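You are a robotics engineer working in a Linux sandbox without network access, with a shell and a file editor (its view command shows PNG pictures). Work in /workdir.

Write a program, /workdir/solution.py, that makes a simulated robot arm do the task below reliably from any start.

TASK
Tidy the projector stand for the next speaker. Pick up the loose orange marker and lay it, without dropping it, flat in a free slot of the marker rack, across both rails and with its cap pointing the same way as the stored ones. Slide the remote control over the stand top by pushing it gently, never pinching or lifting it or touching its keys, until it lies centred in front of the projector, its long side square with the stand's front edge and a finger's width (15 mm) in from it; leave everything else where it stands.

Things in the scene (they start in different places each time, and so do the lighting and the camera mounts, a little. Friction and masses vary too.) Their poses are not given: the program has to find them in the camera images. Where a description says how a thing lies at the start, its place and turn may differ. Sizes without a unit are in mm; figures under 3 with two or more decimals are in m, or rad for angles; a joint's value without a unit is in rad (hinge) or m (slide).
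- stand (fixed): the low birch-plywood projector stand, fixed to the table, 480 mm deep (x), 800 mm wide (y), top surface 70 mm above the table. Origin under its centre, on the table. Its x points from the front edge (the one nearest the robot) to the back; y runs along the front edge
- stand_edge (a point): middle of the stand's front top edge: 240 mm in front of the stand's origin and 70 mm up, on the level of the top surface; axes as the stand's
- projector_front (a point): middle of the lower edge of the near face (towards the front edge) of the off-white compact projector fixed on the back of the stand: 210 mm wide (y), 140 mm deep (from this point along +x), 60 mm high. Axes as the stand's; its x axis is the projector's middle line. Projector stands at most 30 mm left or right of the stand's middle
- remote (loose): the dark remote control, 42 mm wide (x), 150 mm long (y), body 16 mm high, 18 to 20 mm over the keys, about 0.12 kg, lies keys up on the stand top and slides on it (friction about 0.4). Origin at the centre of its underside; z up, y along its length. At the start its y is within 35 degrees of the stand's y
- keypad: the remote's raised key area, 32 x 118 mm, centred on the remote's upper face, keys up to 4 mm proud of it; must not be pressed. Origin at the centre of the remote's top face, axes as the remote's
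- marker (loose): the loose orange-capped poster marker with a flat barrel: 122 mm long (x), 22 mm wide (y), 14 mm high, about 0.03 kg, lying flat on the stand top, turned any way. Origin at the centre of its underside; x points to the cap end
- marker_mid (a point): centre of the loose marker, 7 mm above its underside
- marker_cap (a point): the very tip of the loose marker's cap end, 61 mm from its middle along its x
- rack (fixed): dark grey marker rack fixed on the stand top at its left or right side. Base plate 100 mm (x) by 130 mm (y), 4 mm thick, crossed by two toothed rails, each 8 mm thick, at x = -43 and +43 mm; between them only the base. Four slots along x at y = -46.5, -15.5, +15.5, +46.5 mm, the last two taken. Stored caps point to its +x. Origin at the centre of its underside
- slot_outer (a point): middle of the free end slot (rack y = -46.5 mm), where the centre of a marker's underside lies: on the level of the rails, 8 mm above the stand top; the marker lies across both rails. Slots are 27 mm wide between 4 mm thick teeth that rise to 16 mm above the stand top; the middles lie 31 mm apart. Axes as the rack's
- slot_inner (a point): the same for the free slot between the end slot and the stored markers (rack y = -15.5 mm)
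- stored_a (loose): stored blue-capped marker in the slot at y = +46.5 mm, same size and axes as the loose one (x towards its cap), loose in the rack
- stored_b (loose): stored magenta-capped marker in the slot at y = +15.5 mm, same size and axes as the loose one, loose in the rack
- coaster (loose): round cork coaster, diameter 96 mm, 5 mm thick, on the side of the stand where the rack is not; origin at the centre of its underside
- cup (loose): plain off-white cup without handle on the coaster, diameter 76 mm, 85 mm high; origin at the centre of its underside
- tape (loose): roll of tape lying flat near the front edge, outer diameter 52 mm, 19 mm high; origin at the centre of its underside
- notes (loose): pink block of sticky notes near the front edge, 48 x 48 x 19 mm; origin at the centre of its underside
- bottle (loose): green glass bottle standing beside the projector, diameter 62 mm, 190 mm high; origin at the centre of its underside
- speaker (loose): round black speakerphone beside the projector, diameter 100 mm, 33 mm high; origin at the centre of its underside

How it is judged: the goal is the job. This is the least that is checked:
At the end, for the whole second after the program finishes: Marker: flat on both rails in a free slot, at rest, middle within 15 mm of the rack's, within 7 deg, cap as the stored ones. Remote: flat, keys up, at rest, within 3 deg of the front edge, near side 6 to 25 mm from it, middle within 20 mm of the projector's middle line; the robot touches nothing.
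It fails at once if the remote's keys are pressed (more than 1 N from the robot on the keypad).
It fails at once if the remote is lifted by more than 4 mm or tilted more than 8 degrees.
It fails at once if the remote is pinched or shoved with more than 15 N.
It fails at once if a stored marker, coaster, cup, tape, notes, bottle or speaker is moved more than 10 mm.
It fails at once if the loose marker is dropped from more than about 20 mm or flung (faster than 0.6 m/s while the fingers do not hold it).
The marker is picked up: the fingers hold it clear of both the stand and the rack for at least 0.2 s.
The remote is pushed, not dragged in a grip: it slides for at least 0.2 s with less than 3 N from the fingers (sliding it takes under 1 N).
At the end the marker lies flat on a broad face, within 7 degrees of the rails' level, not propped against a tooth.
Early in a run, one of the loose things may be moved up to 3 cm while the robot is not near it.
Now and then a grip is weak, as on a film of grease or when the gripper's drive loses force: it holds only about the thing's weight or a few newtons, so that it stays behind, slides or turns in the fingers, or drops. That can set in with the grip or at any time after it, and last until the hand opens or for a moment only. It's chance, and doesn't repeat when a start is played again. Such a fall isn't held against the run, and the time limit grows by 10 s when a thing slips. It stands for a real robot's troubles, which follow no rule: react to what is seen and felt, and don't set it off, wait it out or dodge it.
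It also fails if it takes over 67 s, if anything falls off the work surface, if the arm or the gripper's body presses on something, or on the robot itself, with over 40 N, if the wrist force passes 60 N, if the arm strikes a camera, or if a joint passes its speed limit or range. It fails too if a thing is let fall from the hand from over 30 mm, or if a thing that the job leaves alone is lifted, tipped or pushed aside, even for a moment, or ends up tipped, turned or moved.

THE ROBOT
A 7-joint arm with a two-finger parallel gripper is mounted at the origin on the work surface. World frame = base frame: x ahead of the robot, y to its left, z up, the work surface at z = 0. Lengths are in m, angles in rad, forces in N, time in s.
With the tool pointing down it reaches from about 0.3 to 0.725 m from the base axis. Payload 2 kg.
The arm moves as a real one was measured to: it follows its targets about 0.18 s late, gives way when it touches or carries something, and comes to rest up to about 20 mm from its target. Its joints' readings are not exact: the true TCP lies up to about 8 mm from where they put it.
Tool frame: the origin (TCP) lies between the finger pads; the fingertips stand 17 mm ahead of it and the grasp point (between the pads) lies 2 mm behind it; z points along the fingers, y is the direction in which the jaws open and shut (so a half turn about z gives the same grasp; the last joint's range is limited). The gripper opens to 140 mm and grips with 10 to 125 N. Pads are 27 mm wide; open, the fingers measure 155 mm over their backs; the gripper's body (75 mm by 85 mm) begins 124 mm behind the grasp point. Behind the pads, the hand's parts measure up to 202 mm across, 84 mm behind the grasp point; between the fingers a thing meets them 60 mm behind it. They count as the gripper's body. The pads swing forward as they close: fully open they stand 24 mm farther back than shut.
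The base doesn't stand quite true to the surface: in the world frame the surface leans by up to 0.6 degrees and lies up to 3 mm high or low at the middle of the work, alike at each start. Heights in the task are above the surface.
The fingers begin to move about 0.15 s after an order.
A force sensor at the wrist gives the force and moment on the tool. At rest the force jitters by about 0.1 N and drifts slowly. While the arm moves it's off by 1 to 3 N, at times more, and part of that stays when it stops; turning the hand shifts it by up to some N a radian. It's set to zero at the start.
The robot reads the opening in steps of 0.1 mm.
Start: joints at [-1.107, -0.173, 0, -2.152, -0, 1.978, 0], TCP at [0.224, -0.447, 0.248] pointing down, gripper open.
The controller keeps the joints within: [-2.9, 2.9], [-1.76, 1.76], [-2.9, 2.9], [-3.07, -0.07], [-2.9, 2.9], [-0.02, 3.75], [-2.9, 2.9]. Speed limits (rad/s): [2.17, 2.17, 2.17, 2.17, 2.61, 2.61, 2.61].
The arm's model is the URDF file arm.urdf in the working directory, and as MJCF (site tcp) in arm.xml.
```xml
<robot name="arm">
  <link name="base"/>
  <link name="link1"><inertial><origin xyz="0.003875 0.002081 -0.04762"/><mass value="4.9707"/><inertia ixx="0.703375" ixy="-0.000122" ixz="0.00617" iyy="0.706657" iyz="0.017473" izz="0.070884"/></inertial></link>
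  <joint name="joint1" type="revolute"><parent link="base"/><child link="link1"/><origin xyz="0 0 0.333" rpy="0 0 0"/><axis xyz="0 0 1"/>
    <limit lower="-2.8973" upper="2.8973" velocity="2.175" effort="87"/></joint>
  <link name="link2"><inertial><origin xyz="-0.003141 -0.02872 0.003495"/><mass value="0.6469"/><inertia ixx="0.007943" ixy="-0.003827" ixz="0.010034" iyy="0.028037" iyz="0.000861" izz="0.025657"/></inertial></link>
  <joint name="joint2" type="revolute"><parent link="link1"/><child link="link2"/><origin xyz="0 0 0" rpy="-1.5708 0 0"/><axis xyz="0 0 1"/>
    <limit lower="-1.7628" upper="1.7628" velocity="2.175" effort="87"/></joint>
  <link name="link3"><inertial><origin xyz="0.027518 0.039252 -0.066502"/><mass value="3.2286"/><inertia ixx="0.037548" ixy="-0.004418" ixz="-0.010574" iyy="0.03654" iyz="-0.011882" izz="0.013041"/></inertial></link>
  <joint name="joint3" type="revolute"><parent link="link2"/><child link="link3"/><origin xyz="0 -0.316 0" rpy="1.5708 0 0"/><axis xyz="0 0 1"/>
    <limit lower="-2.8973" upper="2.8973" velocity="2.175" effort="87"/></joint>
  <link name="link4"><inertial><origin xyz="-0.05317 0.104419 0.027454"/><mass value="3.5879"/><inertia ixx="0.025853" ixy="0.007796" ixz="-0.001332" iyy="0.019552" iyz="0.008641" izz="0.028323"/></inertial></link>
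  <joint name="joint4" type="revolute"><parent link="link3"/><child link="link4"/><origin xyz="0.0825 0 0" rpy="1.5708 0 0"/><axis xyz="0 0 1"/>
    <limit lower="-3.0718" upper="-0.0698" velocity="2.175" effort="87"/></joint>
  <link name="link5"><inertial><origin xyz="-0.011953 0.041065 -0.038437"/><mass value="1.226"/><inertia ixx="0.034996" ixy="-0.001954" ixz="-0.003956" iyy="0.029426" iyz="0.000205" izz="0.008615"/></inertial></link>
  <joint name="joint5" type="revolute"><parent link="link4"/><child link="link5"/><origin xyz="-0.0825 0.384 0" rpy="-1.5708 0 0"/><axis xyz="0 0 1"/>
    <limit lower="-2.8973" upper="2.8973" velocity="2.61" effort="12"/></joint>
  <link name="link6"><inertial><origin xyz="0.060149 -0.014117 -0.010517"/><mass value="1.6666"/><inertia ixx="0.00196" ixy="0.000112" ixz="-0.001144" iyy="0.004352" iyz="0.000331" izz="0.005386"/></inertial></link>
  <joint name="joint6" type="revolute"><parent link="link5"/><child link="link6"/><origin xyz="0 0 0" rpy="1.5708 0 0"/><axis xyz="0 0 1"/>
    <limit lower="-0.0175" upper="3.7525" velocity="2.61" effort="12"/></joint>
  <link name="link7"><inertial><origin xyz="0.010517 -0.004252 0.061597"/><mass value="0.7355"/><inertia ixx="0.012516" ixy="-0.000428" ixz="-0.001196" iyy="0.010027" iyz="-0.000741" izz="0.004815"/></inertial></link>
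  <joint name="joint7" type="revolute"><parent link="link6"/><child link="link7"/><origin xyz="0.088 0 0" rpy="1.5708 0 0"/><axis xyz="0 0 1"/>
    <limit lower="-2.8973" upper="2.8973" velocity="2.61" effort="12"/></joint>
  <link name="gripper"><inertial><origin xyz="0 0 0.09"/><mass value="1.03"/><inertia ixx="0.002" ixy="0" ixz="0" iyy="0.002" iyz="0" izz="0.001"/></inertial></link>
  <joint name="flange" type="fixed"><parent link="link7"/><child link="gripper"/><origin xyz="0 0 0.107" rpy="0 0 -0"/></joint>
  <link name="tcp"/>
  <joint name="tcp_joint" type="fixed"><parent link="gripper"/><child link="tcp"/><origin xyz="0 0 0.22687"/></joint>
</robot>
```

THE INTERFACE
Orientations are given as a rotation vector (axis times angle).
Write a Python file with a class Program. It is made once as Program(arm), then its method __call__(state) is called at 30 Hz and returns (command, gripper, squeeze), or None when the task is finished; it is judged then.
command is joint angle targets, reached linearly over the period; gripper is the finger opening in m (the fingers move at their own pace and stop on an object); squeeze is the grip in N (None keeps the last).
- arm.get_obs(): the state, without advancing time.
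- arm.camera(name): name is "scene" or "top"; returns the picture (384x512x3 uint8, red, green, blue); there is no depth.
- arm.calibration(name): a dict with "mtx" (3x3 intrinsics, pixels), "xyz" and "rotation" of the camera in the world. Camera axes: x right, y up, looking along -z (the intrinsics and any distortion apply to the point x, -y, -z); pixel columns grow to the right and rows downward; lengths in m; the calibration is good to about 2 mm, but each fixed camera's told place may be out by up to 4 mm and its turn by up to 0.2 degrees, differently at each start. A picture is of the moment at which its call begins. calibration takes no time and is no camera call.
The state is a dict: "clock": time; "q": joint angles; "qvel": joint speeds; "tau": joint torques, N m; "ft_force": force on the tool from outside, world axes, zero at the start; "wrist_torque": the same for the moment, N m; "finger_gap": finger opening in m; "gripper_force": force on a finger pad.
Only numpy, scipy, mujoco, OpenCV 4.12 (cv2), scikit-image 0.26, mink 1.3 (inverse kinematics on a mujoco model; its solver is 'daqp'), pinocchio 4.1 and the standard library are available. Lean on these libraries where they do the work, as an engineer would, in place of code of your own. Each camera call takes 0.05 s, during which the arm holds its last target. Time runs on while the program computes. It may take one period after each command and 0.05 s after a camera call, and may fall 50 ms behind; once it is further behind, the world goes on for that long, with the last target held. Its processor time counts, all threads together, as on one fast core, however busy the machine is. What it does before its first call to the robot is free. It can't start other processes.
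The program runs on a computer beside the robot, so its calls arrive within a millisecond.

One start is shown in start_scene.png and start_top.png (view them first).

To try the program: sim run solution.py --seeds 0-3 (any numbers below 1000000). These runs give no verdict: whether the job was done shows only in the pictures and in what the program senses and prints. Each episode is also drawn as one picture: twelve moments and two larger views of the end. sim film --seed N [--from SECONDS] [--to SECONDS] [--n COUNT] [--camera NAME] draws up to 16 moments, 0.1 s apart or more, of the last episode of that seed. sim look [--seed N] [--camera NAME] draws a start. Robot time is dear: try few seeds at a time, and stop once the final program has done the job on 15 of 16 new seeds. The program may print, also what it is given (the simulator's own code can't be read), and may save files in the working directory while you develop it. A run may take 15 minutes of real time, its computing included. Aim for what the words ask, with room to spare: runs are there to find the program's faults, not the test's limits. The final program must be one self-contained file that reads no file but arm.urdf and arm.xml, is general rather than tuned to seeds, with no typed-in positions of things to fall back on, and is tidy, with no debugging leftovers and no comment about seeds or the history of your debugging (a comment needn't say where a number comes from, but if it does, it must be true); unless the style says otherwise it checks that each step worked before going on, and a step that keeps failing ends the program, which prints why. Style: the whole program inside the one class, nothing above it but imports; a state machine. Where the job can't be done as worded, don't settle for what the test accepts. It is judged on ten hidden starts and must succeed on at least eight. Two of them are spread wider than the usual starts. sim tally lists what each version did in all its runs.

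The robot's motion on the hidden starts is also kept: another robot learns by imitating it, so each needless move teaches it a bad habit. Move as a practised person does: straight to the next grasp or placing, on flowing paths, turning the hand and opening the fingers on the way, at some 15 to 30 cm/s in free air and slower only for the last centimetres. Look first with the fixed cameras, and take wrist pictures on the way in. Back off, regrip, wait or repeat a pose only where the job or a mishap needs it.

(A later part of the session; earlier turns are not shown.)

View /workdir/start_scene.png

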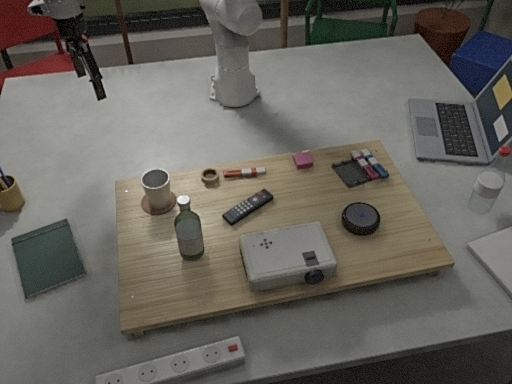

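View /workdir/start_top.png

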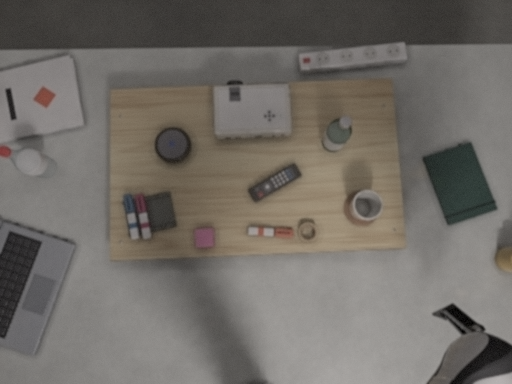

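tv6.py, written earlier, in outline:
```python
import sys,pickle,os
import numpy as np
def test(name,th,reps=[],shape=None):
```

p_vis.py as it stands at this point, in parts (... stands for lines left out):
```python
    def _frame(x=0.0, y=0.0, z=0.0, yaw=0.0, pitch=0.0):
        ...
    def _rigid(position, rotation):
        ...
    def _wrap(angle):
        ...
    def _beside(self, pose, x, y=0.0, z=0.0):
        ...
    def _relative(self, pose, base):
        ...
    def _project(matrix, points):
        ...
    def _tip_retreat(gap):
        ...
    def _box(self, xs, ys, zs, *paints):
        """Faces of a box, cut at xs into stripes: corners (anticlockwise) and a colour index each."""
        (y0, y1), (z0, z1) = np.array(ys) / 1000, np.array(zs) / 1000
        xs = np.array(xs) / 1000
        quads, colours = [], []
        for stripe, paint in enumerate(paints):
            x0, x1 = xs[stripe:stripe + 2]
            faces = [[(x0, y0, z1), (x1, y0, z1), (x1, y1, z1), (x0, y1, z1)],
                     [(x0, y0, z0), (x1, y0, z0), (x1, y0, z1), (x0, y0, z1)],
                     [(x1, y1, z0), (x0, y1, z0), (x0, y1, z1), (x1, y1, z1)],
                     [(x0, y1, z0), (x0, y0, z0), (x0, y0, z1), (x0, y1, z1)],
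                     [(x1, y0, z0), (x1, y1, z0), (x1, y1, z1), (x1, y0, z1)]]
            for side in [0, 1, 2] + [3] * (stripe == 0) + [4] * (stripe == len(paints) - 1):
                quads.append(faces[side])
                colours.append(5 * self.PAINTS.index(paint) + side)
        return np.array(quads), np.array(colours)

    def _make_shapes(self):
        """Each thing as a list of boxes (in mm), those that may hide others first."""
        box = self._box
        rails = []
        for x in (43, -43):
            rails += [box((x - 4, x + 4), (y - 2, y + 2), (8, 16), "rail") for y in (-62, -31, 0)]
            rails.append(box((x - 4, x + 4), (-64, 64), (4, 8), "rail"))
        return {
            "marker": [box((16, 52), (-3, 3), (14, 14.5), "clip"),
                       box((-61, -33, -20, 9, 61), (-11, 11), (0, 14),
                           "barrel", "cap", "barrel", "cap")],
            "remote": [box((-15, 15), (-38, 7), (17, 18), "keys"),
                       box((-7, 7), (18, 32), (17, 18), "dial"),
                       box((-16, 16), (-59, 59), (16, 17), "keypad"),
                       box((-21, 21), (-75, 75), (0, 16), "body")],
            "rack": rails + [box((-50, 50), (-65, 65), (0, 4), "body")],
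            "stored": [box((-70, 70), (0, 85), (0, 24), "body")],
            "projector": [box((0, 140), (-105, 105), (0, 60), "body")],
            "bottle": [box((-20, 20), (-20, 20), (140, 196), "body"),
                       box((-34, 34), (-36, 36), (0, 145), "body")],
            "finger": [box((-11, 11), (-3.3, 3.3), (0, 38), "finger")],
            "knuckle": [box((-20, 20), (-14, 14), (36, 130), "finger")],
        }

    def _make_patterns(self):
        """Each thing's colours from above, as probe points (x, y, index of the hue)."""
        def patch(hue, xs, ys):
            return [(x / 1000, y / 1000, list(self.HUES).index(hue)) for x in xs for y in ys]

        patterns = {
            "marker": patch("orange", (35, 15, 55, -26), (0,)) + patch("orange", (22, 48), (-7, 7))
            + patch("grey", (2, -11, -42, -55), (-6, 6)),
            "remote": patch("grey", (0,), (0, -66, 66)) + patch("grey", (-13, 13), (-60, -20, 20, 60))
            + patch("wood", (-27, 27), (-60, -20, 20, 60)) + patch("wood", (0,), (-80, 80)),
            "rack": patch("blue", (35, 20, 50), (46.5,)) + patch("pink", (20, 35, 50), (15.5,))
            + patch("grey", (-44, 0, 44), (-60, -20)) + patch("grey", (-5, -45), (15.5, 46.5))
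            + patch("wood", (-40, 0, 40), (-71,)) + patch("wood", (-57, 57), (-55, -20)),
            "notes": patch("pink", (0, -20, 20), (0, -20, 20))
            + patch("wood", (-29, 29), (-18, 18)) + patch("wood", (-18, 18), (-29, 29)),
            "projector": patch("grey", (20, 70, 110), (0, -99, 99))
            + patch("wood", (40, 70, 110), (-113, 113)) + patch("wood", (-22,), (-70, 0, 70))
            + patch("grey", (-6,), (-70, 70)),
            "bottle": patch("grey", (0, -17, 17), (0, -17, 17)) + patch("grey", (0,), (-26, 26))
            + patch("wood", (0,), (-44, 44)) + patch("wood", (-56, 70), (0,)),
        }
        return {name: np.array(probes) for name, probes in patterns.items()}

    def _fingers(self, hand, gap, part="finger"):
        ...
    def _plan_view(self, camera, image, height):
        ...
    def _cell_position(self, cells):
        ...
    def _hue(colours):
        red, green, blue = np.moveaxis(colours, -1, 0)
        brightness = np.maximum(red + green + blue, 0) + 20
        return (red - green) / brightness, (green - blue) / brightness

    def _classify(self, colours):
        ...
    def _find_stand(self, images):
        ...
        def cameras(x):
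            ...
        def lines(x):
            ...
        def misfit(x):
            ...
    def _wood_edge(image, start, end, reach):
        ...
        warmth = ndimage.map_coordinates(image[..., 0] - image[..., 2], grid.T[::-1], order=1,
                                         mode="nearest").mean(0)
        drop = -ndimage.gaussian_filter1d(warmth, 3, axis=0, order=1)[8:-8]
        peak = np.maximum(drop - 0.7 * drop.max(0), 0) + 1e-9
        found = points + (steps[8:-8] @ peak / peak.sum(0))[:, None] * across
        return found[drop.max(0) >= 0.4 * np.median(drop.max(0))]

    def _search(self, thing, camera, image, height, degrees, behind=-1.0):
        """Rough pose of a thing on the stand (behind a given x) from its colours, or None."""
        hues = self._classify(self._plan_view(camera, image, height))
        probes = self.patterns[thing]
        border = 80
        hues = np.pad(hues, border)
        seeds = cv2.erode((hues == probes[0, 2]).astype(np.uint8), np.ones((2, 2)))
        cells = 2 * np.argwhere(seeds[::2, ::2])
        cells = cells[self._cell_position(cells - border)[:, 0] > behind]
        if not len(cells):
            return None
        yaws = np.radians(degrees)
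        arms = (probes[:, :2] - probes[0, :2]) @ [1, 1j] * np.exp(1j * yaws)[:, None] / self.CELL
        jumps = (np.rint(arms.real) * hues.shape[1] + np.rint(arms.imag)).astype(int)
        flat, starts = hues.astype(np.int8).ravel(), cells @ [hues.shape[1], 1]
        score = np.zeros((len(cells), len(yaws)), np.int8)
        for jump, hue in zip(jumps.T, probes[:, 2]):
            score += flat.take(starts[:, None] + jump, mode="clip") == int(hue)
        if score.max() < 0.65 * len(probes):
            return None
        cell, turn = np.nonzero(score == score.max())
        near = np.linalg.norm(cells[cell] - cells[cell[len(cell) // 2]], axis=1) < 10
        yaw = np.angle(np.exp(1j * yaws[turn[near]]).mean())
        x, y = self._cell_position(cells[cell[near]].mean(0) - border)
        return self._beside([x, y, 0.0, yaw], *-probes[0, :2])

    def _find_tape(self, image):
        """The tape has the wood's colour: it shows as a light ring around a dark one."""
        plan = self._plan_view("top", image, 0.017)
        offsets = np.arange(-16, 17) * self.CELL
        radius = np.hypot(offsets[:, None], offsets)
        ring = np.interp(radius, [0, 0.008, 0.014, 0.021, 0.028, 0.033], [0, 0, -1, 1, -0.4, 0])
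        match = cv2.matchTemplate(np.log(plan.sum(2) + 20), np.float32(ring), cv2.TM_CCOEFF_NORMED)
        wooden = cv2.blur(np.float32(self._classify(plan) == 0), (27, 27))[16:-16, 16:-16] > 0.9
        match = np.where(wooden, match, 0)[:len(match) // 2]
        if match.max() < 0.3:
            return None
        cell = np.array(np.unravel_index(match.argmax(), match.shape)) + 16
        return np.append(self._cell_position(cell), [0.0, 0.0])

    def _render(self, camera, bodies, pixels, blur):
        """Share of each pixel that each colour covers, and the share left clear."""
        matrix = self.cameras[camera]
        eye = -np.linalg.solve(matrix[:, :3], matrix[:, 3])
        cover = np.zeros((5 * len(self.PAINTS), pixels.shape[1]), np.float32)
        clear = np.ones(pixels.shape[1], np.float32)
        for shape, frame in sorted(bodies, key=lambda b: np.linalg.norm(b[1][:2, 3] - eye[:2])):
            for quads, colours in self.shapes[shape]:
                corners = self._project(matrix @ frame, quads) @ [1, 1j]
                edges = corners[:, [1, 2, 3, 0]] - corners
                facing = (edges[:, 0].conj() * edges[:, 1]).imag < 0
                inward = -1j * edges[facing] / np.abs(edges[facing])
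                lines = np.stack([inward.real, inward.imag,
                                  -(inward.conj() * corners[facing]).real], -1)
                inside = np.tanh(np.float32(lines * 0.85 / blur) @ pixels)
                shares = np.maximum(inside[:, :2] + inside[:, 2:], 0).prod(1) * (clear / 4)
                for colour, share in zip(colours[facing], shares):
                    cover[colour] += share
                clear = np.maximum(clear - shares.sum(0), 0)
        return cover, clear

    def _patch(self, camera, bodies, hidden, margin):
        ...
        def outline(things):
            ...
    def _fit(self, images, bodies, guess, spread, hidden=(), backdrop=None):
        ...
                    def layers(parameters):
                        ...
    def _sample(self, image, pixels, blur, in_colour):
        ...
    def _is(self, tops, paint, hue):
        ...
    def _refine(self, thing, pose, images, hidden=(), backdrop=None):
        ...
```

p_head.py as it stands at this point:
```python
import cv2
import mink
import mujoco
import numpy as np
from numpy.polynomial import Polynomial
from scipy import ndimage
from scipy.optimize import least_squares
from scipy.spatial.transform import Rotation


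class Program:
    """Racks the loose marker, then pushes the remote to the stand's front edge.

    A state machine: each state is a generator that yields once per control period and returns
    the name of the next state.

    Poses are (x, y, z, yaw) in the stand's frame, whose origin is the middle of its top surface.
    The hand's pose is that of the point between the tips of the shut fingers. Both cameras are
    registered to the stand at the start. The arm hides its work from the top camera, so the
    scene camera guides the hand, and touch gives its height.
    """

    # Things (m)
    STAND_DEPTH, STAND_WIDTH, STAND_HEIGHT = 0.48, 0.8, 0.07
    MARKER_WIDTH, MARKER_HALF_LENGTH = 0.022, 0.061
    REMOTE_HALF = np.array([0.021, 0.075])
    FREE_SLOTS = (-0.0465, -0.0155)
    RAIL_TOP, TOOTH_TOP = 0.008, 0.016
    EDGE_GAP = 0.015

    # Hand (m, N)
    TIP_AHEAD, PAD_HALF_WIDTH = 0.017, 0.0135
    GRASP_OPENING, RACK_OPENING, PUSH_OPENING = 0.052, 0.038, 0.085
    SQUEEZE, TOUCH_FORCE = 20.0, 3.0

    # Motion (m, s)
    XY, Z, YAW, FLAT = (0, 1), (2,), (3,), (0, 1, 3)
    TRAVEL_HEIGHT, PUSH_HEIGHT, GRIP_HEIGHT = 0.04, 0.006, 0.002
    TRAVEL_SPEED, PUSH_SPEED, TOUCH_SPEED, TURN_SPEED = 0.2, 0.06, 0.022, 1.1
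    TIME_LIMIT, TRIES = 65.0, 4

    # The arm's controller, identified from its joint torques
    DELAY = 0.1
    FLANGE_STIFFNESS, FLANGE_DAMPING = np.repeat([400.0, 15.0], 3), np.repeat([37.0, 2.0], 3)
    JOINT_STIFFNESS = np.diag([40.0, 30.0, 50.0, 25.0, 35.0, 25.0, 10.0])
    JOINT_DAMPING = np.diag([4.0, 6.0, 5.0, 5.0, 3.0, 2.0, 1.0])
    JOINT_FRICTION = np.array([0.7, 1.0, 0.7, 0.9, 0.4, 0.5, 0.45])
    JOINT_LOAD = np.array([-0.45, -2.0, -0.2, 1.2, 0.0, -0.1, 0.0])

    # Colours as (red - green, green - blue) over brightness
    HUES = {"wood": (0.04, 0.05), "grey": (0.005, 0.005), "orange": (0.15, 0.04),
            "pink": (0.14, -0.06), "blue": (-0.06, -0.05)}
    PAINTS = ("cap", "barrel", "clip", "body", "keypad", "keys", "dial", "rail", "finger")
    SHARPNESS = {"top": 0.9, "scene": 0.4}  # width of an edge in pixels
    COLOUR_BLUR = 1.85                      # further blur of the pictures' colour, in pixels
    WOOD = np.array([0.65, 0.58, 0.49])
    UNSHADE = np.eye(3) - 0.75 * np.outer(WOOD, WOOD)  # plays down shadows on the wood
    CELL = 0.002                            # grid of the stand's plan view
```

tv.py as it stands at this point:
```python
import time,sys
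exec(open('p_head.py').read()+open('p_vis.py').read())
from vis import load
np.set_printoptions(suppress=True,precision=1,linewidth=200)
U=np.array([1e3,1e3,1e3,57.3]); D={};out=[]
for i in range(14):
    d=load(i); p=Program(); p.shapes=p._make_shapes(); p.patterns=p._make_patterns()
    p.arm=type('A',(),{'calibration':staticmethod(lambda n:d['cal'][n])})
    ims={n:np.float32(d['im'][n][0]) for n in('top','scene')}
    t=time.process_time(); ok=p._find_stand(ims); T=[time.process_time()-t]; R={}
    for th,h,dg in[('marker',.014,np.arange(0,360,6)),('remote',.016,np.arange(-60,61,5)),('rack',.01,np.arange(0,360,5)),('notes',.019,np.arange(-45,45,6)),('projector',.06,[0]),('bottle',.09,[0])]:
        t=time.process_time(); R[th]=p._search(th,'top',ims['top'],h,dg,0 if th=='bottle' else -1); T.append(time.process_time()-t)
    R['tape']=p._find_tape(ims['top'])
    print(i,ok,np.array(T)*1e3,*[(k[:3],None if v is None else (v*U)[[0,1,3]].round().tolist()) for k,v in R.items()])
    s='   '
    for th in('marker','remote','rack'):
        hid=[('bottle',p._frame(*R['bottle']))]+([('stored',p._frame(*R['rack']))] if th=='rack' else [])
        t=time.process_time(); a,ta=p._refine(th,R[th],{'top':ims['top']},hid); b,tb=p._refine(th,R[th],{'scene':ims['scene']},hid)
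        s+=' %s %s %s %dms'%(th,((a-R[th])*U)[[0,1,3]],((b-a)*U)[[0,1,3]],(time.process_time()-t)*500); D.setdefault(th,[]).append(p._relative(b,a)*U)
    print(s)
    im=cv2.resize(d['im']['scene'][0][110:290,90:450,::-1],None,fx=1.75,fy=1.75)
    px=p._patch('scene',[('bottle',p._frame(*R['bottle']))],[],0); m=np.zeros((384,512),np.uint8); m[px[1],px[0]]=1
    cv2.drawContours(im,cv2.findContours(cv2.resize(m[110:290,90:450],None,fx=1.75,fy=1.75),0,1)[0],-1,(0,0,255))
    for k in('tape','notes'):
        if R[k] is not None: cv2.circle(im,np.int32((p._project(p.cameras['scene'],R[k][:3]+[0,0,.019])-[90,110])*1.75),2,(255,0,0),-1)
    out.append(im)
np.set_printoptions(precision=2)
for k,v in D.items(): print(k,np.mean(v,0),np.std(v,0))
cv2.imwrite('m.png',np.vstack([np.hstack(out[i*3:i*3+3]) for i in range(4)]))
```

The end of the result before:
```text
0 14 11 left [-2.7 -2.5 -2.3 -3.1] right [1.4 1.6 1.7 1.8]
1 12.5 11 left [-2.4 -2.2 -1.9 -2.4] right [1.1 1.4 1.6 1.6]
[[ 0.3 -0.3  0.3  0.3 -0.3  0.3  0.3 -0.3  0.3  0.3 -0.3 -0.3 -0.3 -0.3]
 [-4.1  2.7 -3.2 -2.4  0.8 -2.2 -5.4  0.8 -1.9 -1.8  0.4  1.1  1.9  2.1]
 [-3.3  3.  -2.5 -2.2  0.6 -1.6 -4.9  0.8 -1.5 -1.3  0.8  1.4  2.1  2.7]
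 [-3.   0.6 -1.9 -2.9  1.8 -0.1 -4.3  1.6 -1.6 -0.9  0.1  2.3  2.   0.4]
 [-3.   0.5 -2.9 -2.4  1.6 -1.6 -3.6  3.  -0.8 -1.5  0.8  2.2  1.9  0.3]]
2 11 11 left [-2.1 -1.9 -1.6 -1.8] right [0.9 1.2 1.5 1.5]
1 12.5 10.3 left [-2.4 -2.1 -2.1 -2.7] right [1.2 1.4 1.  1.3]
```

```bash
cd /workdir; cat > tv10.py <<'E'
from tv6 import *
src=open('p_head.py').read()+open('p_vis.py').read()
for a,b in long: src=src.replace(a,b)
exec(src); p=Program(); p.shapes=p._make_shapes(); p.shapes['rack']=[(q,np.where(c%5>0,16,c)) for q,c in p.shapes['rack']]
out=[]
for i,(c,ims,R) in enumerate(S):
    p.cameras=c; r=p._beside(R['rack'],0,-.005); hid=[('stored',p._frame(*r))]
    a=p._refine('rack',r,{'scene':ims['scene']},hid)[0]
    Z,Y=np.meshgrid(np.arange(.05,-.11,-.0004),np.arange(-.08,.08,.0003),indexing='ij')
    uv=np.float32(p._project(c['scene']@p._frame(*a),np.dstack([Y*0-.045,Y,Z])))
    o=cv2.convertScaleAbs(cv2.remap(ims['scene'],uv[...,0],uv[...,1],cv2.INTER_LANCZOS4)[...,::-1],alpha=1.4)
    for y in(-62,-31,0,31,62): cv2.line(o,(int((y+80)/.3),60),(int((y+80)/.3),80),(0,0,255))
    cv2.putText(o,'%d %s'%(i,'L' if a[1]>0 else 'R'),(5,20),0,.7,(0,0,0),2)
    out.append(o)
cv2.imwrite('m.png',np.vstack([np.hstack(out[i*3:i*3+3]) for i in range(4)]))
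E
python tv10.py
```

View /workdir/m.png

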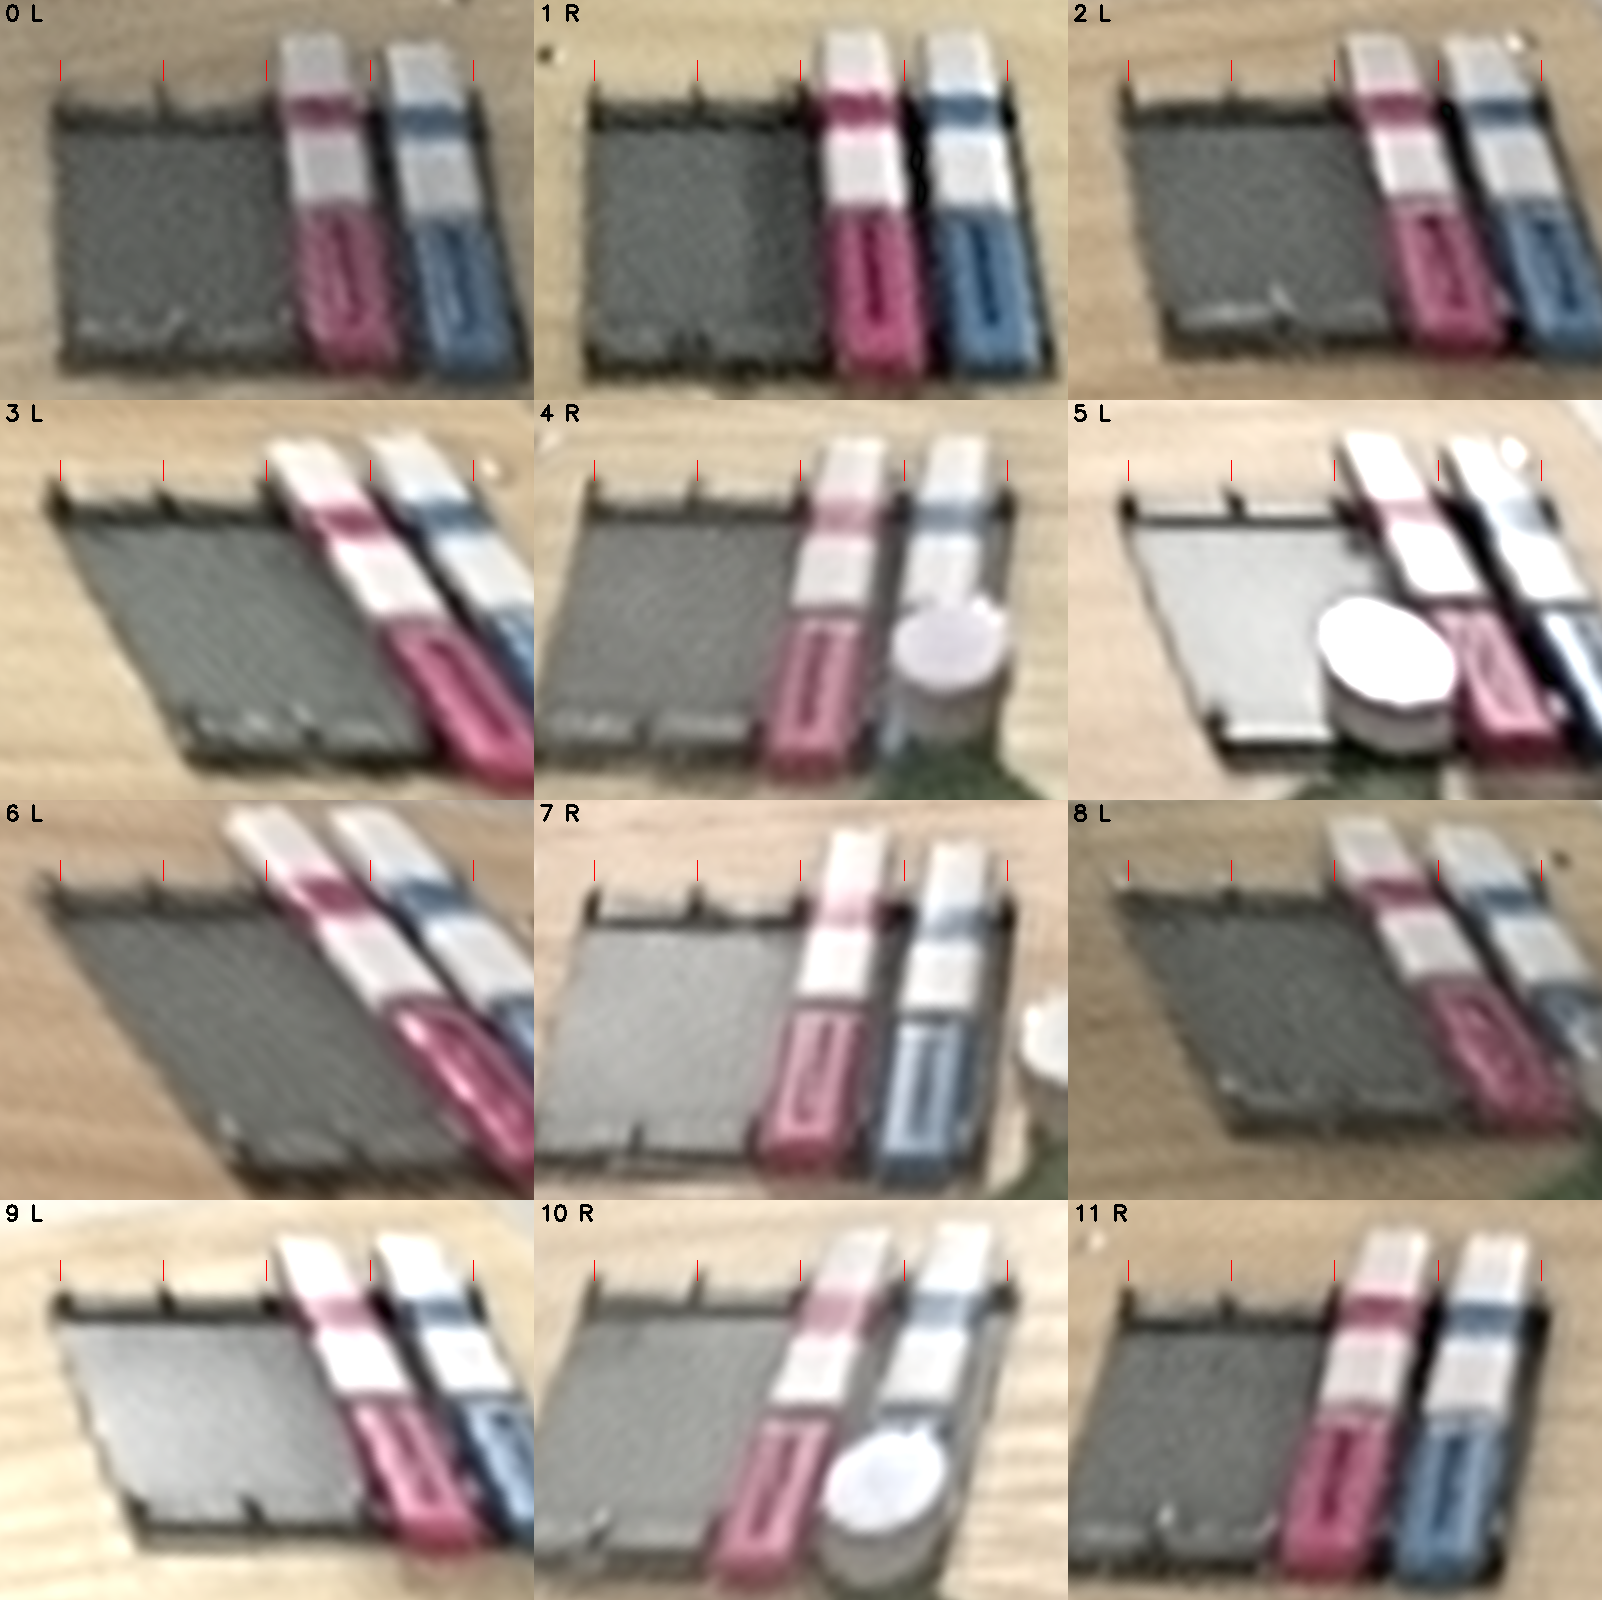

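```bash
cd /workdir; python - <<'E'
s=open('p_vis.py').read()
s=s.replace('''                colours.append(5 * self.PAINTS.index(paint) + side)
''','''                plain = side > 0 and paint in ("body", "rail")  # dark sides share one colour
                colours.append(5 * self.PAINTS.index("body") + 1 if plain
                               else 5 * self.PAINTS.index(paint) + side)
''')
a=s.index('        return {\n            "marker": [box'); b=s.index('    def _make_patterns')
s=s[:a]+'''        keys = [box((-14, 14), (y - 3.5, y + 3.5), (18.9, 19), "keys") for y in (2.5, -9, -21, -32.5)]
        marker = [box((16, 52), (-3, 3), (14, 14.5), "clip"),
                  box((-61, -33, -20, 9, 60), (-11, 11), (1.5, 12), "barrel", "cap", "barrel", "cap")]
        return {
            "marker": marker + [box((-61, 61), (-18, 0), (0, 0.01), "shade"),
                                box((-61, 61), (0, 18), (0, 0.01), "shadow")],
            "held": marker,
            "remote": keys + [box((-5, 5), (20, 30), (18.9, 19), "dial"),
                              box((-15, 15), (-58, 58), (16.9, 17), "keypad"),
                              box((-21, 21), (-75, 75), (0.5, 16), "body"),
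                              box((-28, 0), (-75, 75), (0, 0.01), "shade"),
                              box((0, 28), (-75, 75), (0, 0.01), "shadow")],
            "rack": rails + [box((-50, 50), (-65, 65), (0, 4), "body")],
            "stored": [box((-70, 70), (0, 85), (0, 24), "body")],
            "bottle": [box((-15, 15), (-17, 17), (140, 192), "body"),
                       box((-22, 22), (-33, 33), (0, 145), "body")],
            "finger": [box((-11, 11), (-3.3, 3.3), (0, 38), "finger")],
            "knuckle": [box((-20, 20), (-14, 14), (36, 130), "finger")],
        }

'''+s[b:]
a=s.index('            "bottle": patch'); b=s.index('        }\n        return {name: np.array(probes)')
s=s[:a]+s[b:]
s=s.replace(', behind=-1.0','').replace(' (behind a given x)','').replace('''        cells = cells[self._cell_position(cells - border)[:, 0] > behind]
''','')
s=s.replace("np.maximum(red + green + blue, 0) + 20","np.clip(red + green + blue, 0, 400) + 20  # glare adds no colour")
a=s.index('    def _find_tape'); b=s.index('    def _render')
s=s[:a]+'''    def _find_tape(self, image):
        """The tape has the wood's colour: the scene camera sees a dark hole in a light ring."""
        plan = self._plan_view("scene", image, 0.019)
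        offsets = np.arange(-13, 14) * self.CELL
        ring = np.interp(np.hypot(offsets[:, None], offsets), [0.012, 0.019, 0.024, 0.028],
                         [-1, 0.6, 0.6, 0.1])
        match = cv2.matchTemplate(plan.sum(2), np.float32(ring), cv2.TM_CCOEFF_NORMED)
        warm = np.isin(self._classify(plan), [list(self.HUES).index(h) for h in ("wood", "orange")])
        match *= cv2.blur(np.float32(warm), (17, 17))[13:-13, 13:-13] > 0.9
        match = match[:len(match) // 2]
        if match.max() < 0.55:
            return None
        cell = np.array(np.unravel_index(match.argmax(), match.shape)) + 13
        return np.append(self._cell_position(cell), [0.0, 0.0])

    def _find_bottle(self, image):
        """The bottle's shoulder is the greenest thing that the top camera sees."""
        green = cv2.GaussianBlur(self._plan_view("top", image, 0.125) @ [-1, 2, -1], (0, 0), 4)
        rows = len(green) // 2
        patch = np.argwhere(green[rows:] >= 0.6 * green[rows:].max() + 0.4 * np.median(green))
        return np.append(self._cell_position(np.median(patch, 0) + [rows, 0]), [0.0, 0.0])

'''+s[b:]
open('p_vis.py','w').write(s)
s=open('p_head.py').read()
s=s.replace('"rail", "finger")','"rail", "finger",\n              "shade", "shadow")').replace('"orange": (0.15, 0.04)','"orange": (0.13, 0.04)')
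open('p_head.py','w').write(s)
s=open('tv.py').read()
s=s.replace(",('bottle',.09,[0])","").replace(",0 if th=='bottle' else -1","").replace("R['tape']=p._find_tape(ims['top'])","R['tape']=p._find_tape(ims['scene']); R['bottle']=p._find_bottle(ims['top']); R['smk']=p._search('marker','scene',ims['scene'],.012,np.arange(0,360,6)); R['nos']=p._search('notes','scene',ims['scene'],.015,np.arange(-45,45,6));R['srm']=p._search('remote','scene',ims['scene'],.01,np.arange(-60,61,5))").replace("np.array(T)*1e3,","")
open('tv.py','w').write(s)
E
OMP_NUM_THREADS=1 python tv.py
```

View /workdir/m.png

```text
0 True ('mar', [-173.0, -21.0, -50.0]) ('rem', [-45.0, 17.0, 23.0]) ('rac', [-105.0, 285.0, -15.0]) ('not', [-180.0, 142.0, 2.0]) ('pro', [90.0, 24.0, 0.0]) ('tap', [-180.0, -140.0, 0.0]) ('bot', [50.0, -204.0, 0.0]) ('smk', [-167.0, -18.0, -48.0]) ('nos', [-178.0, 144.0, -21.0]) ('srm', [-48.0, 18.0, 20.0])
    marker [-0.9  0.5 -0.1] [-2.1 -1.3 -0.2] 21ms remote [ 1.8 -2.5  0.2] [ 2.  -0.   0.8] 29ms rack [-1.4 -2.3  1.6] [-1.  -1.2  0.2] 24ms
1 True ('mar', [-173.0, 23.0, -142.0]) ('rem', [-40.0, 32.0, 20.0]) ('rac', [-119.0, -287.0, 0.0]) ('not', [-176.0, -140.0, -9.0]) ('pro', [86.0, -4.0, 0.0]) ('tap', [-172.0, 140.0, 0.0]) ('bot', [70.0, -192.0, 0.0]) ('smk', [-174.0, 19.0, -138.0]) ('nos', [-176.0, -140.0, -9.0]) ('srm', [-36.0, 32.0, 20.0])
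    marker [-1.  -0.7  0.3] [-1.6 -0.4 -0.2] 20ms remote [ 3.6 -2.7  2.4] [ 0.3 -0.8  0.4] 28ms rack [ 0.2 -5.   0.6] [ 1.5 -0.9  0. ] 31ms
2 True ('mar', [-175.0, -4.0, -129.0]) ('rem', [-36.0, -32.0, -30.0]) ('rac', [-123.0, 294.0, -10.0]) ('not', [-196.0, 136.0, 3.0]) ('pro', [91.0, 13.0, 0.0]) ('tap', [-176.0, -138.0, 0.0]) ('bot', [60.0, -192.0, 0.0]) ('smk', [-171.0, -8.0, -126.0]) ('nos', [-188.0, 136.0, 1.0]) ('srm', [-40.0, -34.0, -34.0])
    marker [-0.1  1.  -1.7] [-0.6  0.4 -0.4] 23ms remote [-0.6 -1.8 -1.8] [-2.   0.6 -0.3] 39ms rack [ 1.9 -2.8 -0.3] [ 0.2 -1.1  0.3] 29ms
3 True ('mar', [-177.0, -27.0, 33.0]) ('rem', [-28.0, -45.0, -8.0]) ('rac', [-122.0, 293.0, -0.0]) ('not', [-171.0, -141.0, -7.0]) ('pro', [86.0, -4.0, 0.0]) ('tap', [-184.0, 140.0, 0.0]) ('bot', [60.0, -196.0, 0.0]) ('smk', [-175.0, -29.0, 33.0]) ('nos', [-164.0, -144.0, 9.0]) ('srm', [-30.0, -46.0, -9.0])
    marker [0.3 0.  0.1] [-0.6 -0.9 -0.4] 17ms remote [ 0.  -1.7  0.8] [-1.6 -0.4  0.9] 31ms rack [ 0.8 -2.7  1.5] [ 1.2 -0.6 -0.3] 32ms
4 True ('mar', [-174.0, -38.0, 122.0]) ('rem', [-44.0, 55.0, -8.0]) ('rac', [-111.0, -279.0, -5.0]) ('not', [-180.0, -140.0, 9.0]) ('pro', [92.0, -8.0, 0.0]) ('tap', [-194.0, 140.0, 0.0]) ('bot', [62.0, -218.0, 0.0]) ('smk', [-172.0, -36.0, 118.0]) ('nos', None) ('srm', [-48.0, 60.0, -10.0])
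    marker [ 0.1  0.2 -0.7] [-2.  -0.4  0.3] 18ms remote [-0.3 -0.2 -0.3] [ 1.9  0.3 -0.2] 32ms rack [-0.7 -7.5  3.9] [ 1.1 -0.9  0.1] 29ms
5 True ('mar', [-180.0, 28.0, -87.0]) ('rem', [-38.0, -30.0, 30.0]) ('rac', [-123.0, 300.0, -8.0]) ('not', [-195.0, 140.0, -11.0]) ('pro', [82.0, -6.0, 0.0]) ('tap', [-188.0, -142.0, 0.0]) ('bot', [52.0, 194.0, 0.0]) ('smk', [-180.0, 27.0, -90.0]) ('nos', [-187.0, 137.0, -12.0]) ('srm', [-39.0, -27.0, 30.0])
    marker [-0.6 -0.9 -1.3] [-0.5 -0.9 -0. ] 27ms remote [ 1.1 -2.1 -0.1] [ 0.6 -0.7  0.3] 37ms rack [ 3.3 -5.2 -0.1] [-3.  -0.7  0.3] 25ms
6 True ('mar', [-182.0, 16.0, -81.0]) ('rem', [-50.0, -30.0, -2.0]) ('rac', [-141.0, 301.0, 11.0]) ('not', [-185.0, 143.0, 13.0]) ('pro', [93.0, 6.0, 0.0]) ('tap', [-174.0, -140.0, 0.0]) ('bot', [64.0, -222.0, 0.0]) ('smk', [-180.0, 15.0, -84.0]) ('nos', [-184.0, 140.0, -37.0]) ('srm', [-48.0, -28.0, -5.0])
    marker [ 0.8 -0.1  0.9] [-1.8 -0.3 -0.7] 21ms remote [ 1.4 -1.5 -2.3] [ 1.7 -0.4 -0. ] 25ms rack [ 6.5 -3.2 -2.3] [ 1.1 -1.   0.8] 33ms
7 True ('mar', [-177.0, 8.0, 68.0]) ('rem', [-48.0, 6.0, 25.0]) ('rac', [-115.0, -281.0, -5.0]) ('not', [-188.0, 136.0, -45.0]) ('pro', [84.0, 20.0, 0.0]) ('tap', [-196.0, -138.0, 0.0]) ('bot', [64.0, -208.0, 0.0]) ('smk', [-176.0, 7.0, 66.0]) ('nos', [-181.0, 139.0, -26.0]) ('srm', [-48.0, 4.0, 27.0])
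    marker [-1.1  0.8  1.3] [-0.7  0.2 -0.7] 15ms remote [-0.  -1.5  0.8] [1.8 0.2 0.3] 29ms rack [ 2.  -6.7 -1.5] [-1.6 -0.3  0.5] 27ms
8 True ('mar', [-178.0, -0.0, -178.0]) ('rem', [-30.0, -20.0, -18.0]) ('rac', [-131.0, 288.0, -10.0]) ('not', [-184.0, 140.0, 27.0]) ('pro', [88.0, -8.0, 0.0]) ('tap', [-190.0, -144.0, 0.0]) ('bot', [62.0, 216.0, 0.0]) ('smk', [-177.0, -0.0, -177.0]) ('nos', [-184.0, 141.0, -9.0]) ('srm', [-34.0, -22.0, -19.0])
    marker [ 0.9 -0.1 -0.6] [-1.4  1.2 -0.3] 15ms remote [-0.6 -3.2  2.8] [1.2 0.1 1. ] 31ms rack [ 0.1 -5.1  3.2] [ 2.6 -1.5 -0.5] 32ms
9 True ('mar', [-178.0, -26.0, 171.0]) ('rem', [-43.0, -36.0, 6.0]) ('rac', [-138.0, 297.0, -13.0]) ('not', [-176.0, -142.0, -9.0]) ('pro', [88.0, 24.0, 0.0]) ('tap', [-202.0, 140.0, 0.0]) ('bot', [62.0, -190.0, 0.0]) ('smk', [-179.0, -27.0, 171.0]) ('nos', [-174.0, -146.0, -27.0]) ('srm', [-44.0, -35.0, 7.0])
    marker [-0.2  0.2  0.5] [-0.5 -0.6  0.8] 17ms remote [ 1.7 -1.5  0.4] [-1.7 -0.3 -0.1] 26ms rack [-1.4 -3.5  1. ] [ 2.  -2.  -0.6] 21ms
10 True ('mar', [-180.0, 21.0, -141.0]) ('rem', [-36.0, -16.0, -25.0]) ('rac', [-119.0, -280.0, -10.0]) ('not', [-180.0, 136.0, -9.0]) ('pro', [88.0, -22.0, 0.0]) ('tap', [-186.0, -142.0, 0.0]) ('bot', [62.0, -210.0, 0.0]) ('smk', [-176.0, 19.0, -138.0]) ('nos', [-175.0, 138.0, -13.0]) ('srm', [-38.0, -15.0, -29.0])
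    marker [1.1 0.4 0.7] [-0.2  0.9 -1.5] 22ms remote [ 1.2  0.9 -0.9] [-1.   0.8 -1. ] 37ms rack [ 0.1 -4.5  4.6] [ 1.5 -0.2  0.5] 29ms
11 True ('mar', [-176.0, 16.0, -59.0]) ('rem', [-42.0, -58.0, 36.0]) ('rac', [-111.0, -280.0, -2.0]) ('not', [-172.0, -140.0, 3.0]) ('pro', [86.0, 24.0, 0.0]) ('tap', [-198.0, 140.0, 0.0]) ('bot', [52.0, 220.0, 0.0]) ('smk', [-173.0, 15.0, -57.0]) ('nos', [-171.0, -141.0, -16.0]) ('srm', [-45.0, -55.0, 34.0])
    marker [-0.6 -0.8 -0.7] [-3.1  0.6  0.5] 16ms remote [ 1.4 -0.1 -1.8] [-1.7 -1.  -0.4] 30ms rack [-2.1 -5.9  2.7] [ 0.1 -1.  -0.2] 33ms
12 True ('mar', [-174.0, -17.0, -90.0]) ('rem', [-34.0, 28.0, 3.0]) ('rac', [-111.0, -278.0, 0.0]) ('not', [-192.0, -144.0, -9.0]) ('pro', [84.0, -16.0, 0.0]) ('tap', [-194.0, 142.0, 0.0]) ('bot', [56.0, -214.0, 0.0]) ('smk', [-170.0, -17.0, -87.0]) ('nos', [-191.0, -142.0, 2.0]) ('srm', [-35.0, 27.0, 4.0])
    marker [ 1.7 -1.3 -0.1] [ 0.2 -0.9 -0.6] 23ms remote [-0.2 -4.   1.7] [ 1.9 -0.2 -0.3] 43ms rack [-0.2 -5.6  0.4] [ 5.5 -1.  -0.2] 24ms
13 True ('mar', [-172.0, 30.0, 25.0]) ('rem', [-32.0, 28.0, 30.0]) ('rac', [-114.0, -276.0, 10.0]) ('not', [-180.0, -140.0, 9.0]) ('pro', [82.0, 26.0, 0.0]) ('tap', [-198.0, 138.0, 0.0]) ('bot', [60.0, -194.0, 0.0]) ('smk', [-172.0, 26.0, 24.0]) ('nos', [-180.0, -140.0, 3.0]) ('srm', [-35.0, 34.0, 30.0])
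    marker [0.3 0.3 0.1] [-2.7  1.2 -0.6] 14ms remote [ 1.5  0.7 -0.9] [-1.1  0.2  0.5] 30ms rack [ 2.2 -8.4 -1. ] [ 0.4 -0.3 -0.2] 20ms
marker [-0.   -0.38  0.   -0.28] [1.07 1.35 0.   0.55]
remote [ 0.06 -0.21  0.    0.12] [1.54 0.53 0.   0.54]
rack [ 0.9  -0.91  0.    0.05] [1.9  0.38 0.   0.39]
```

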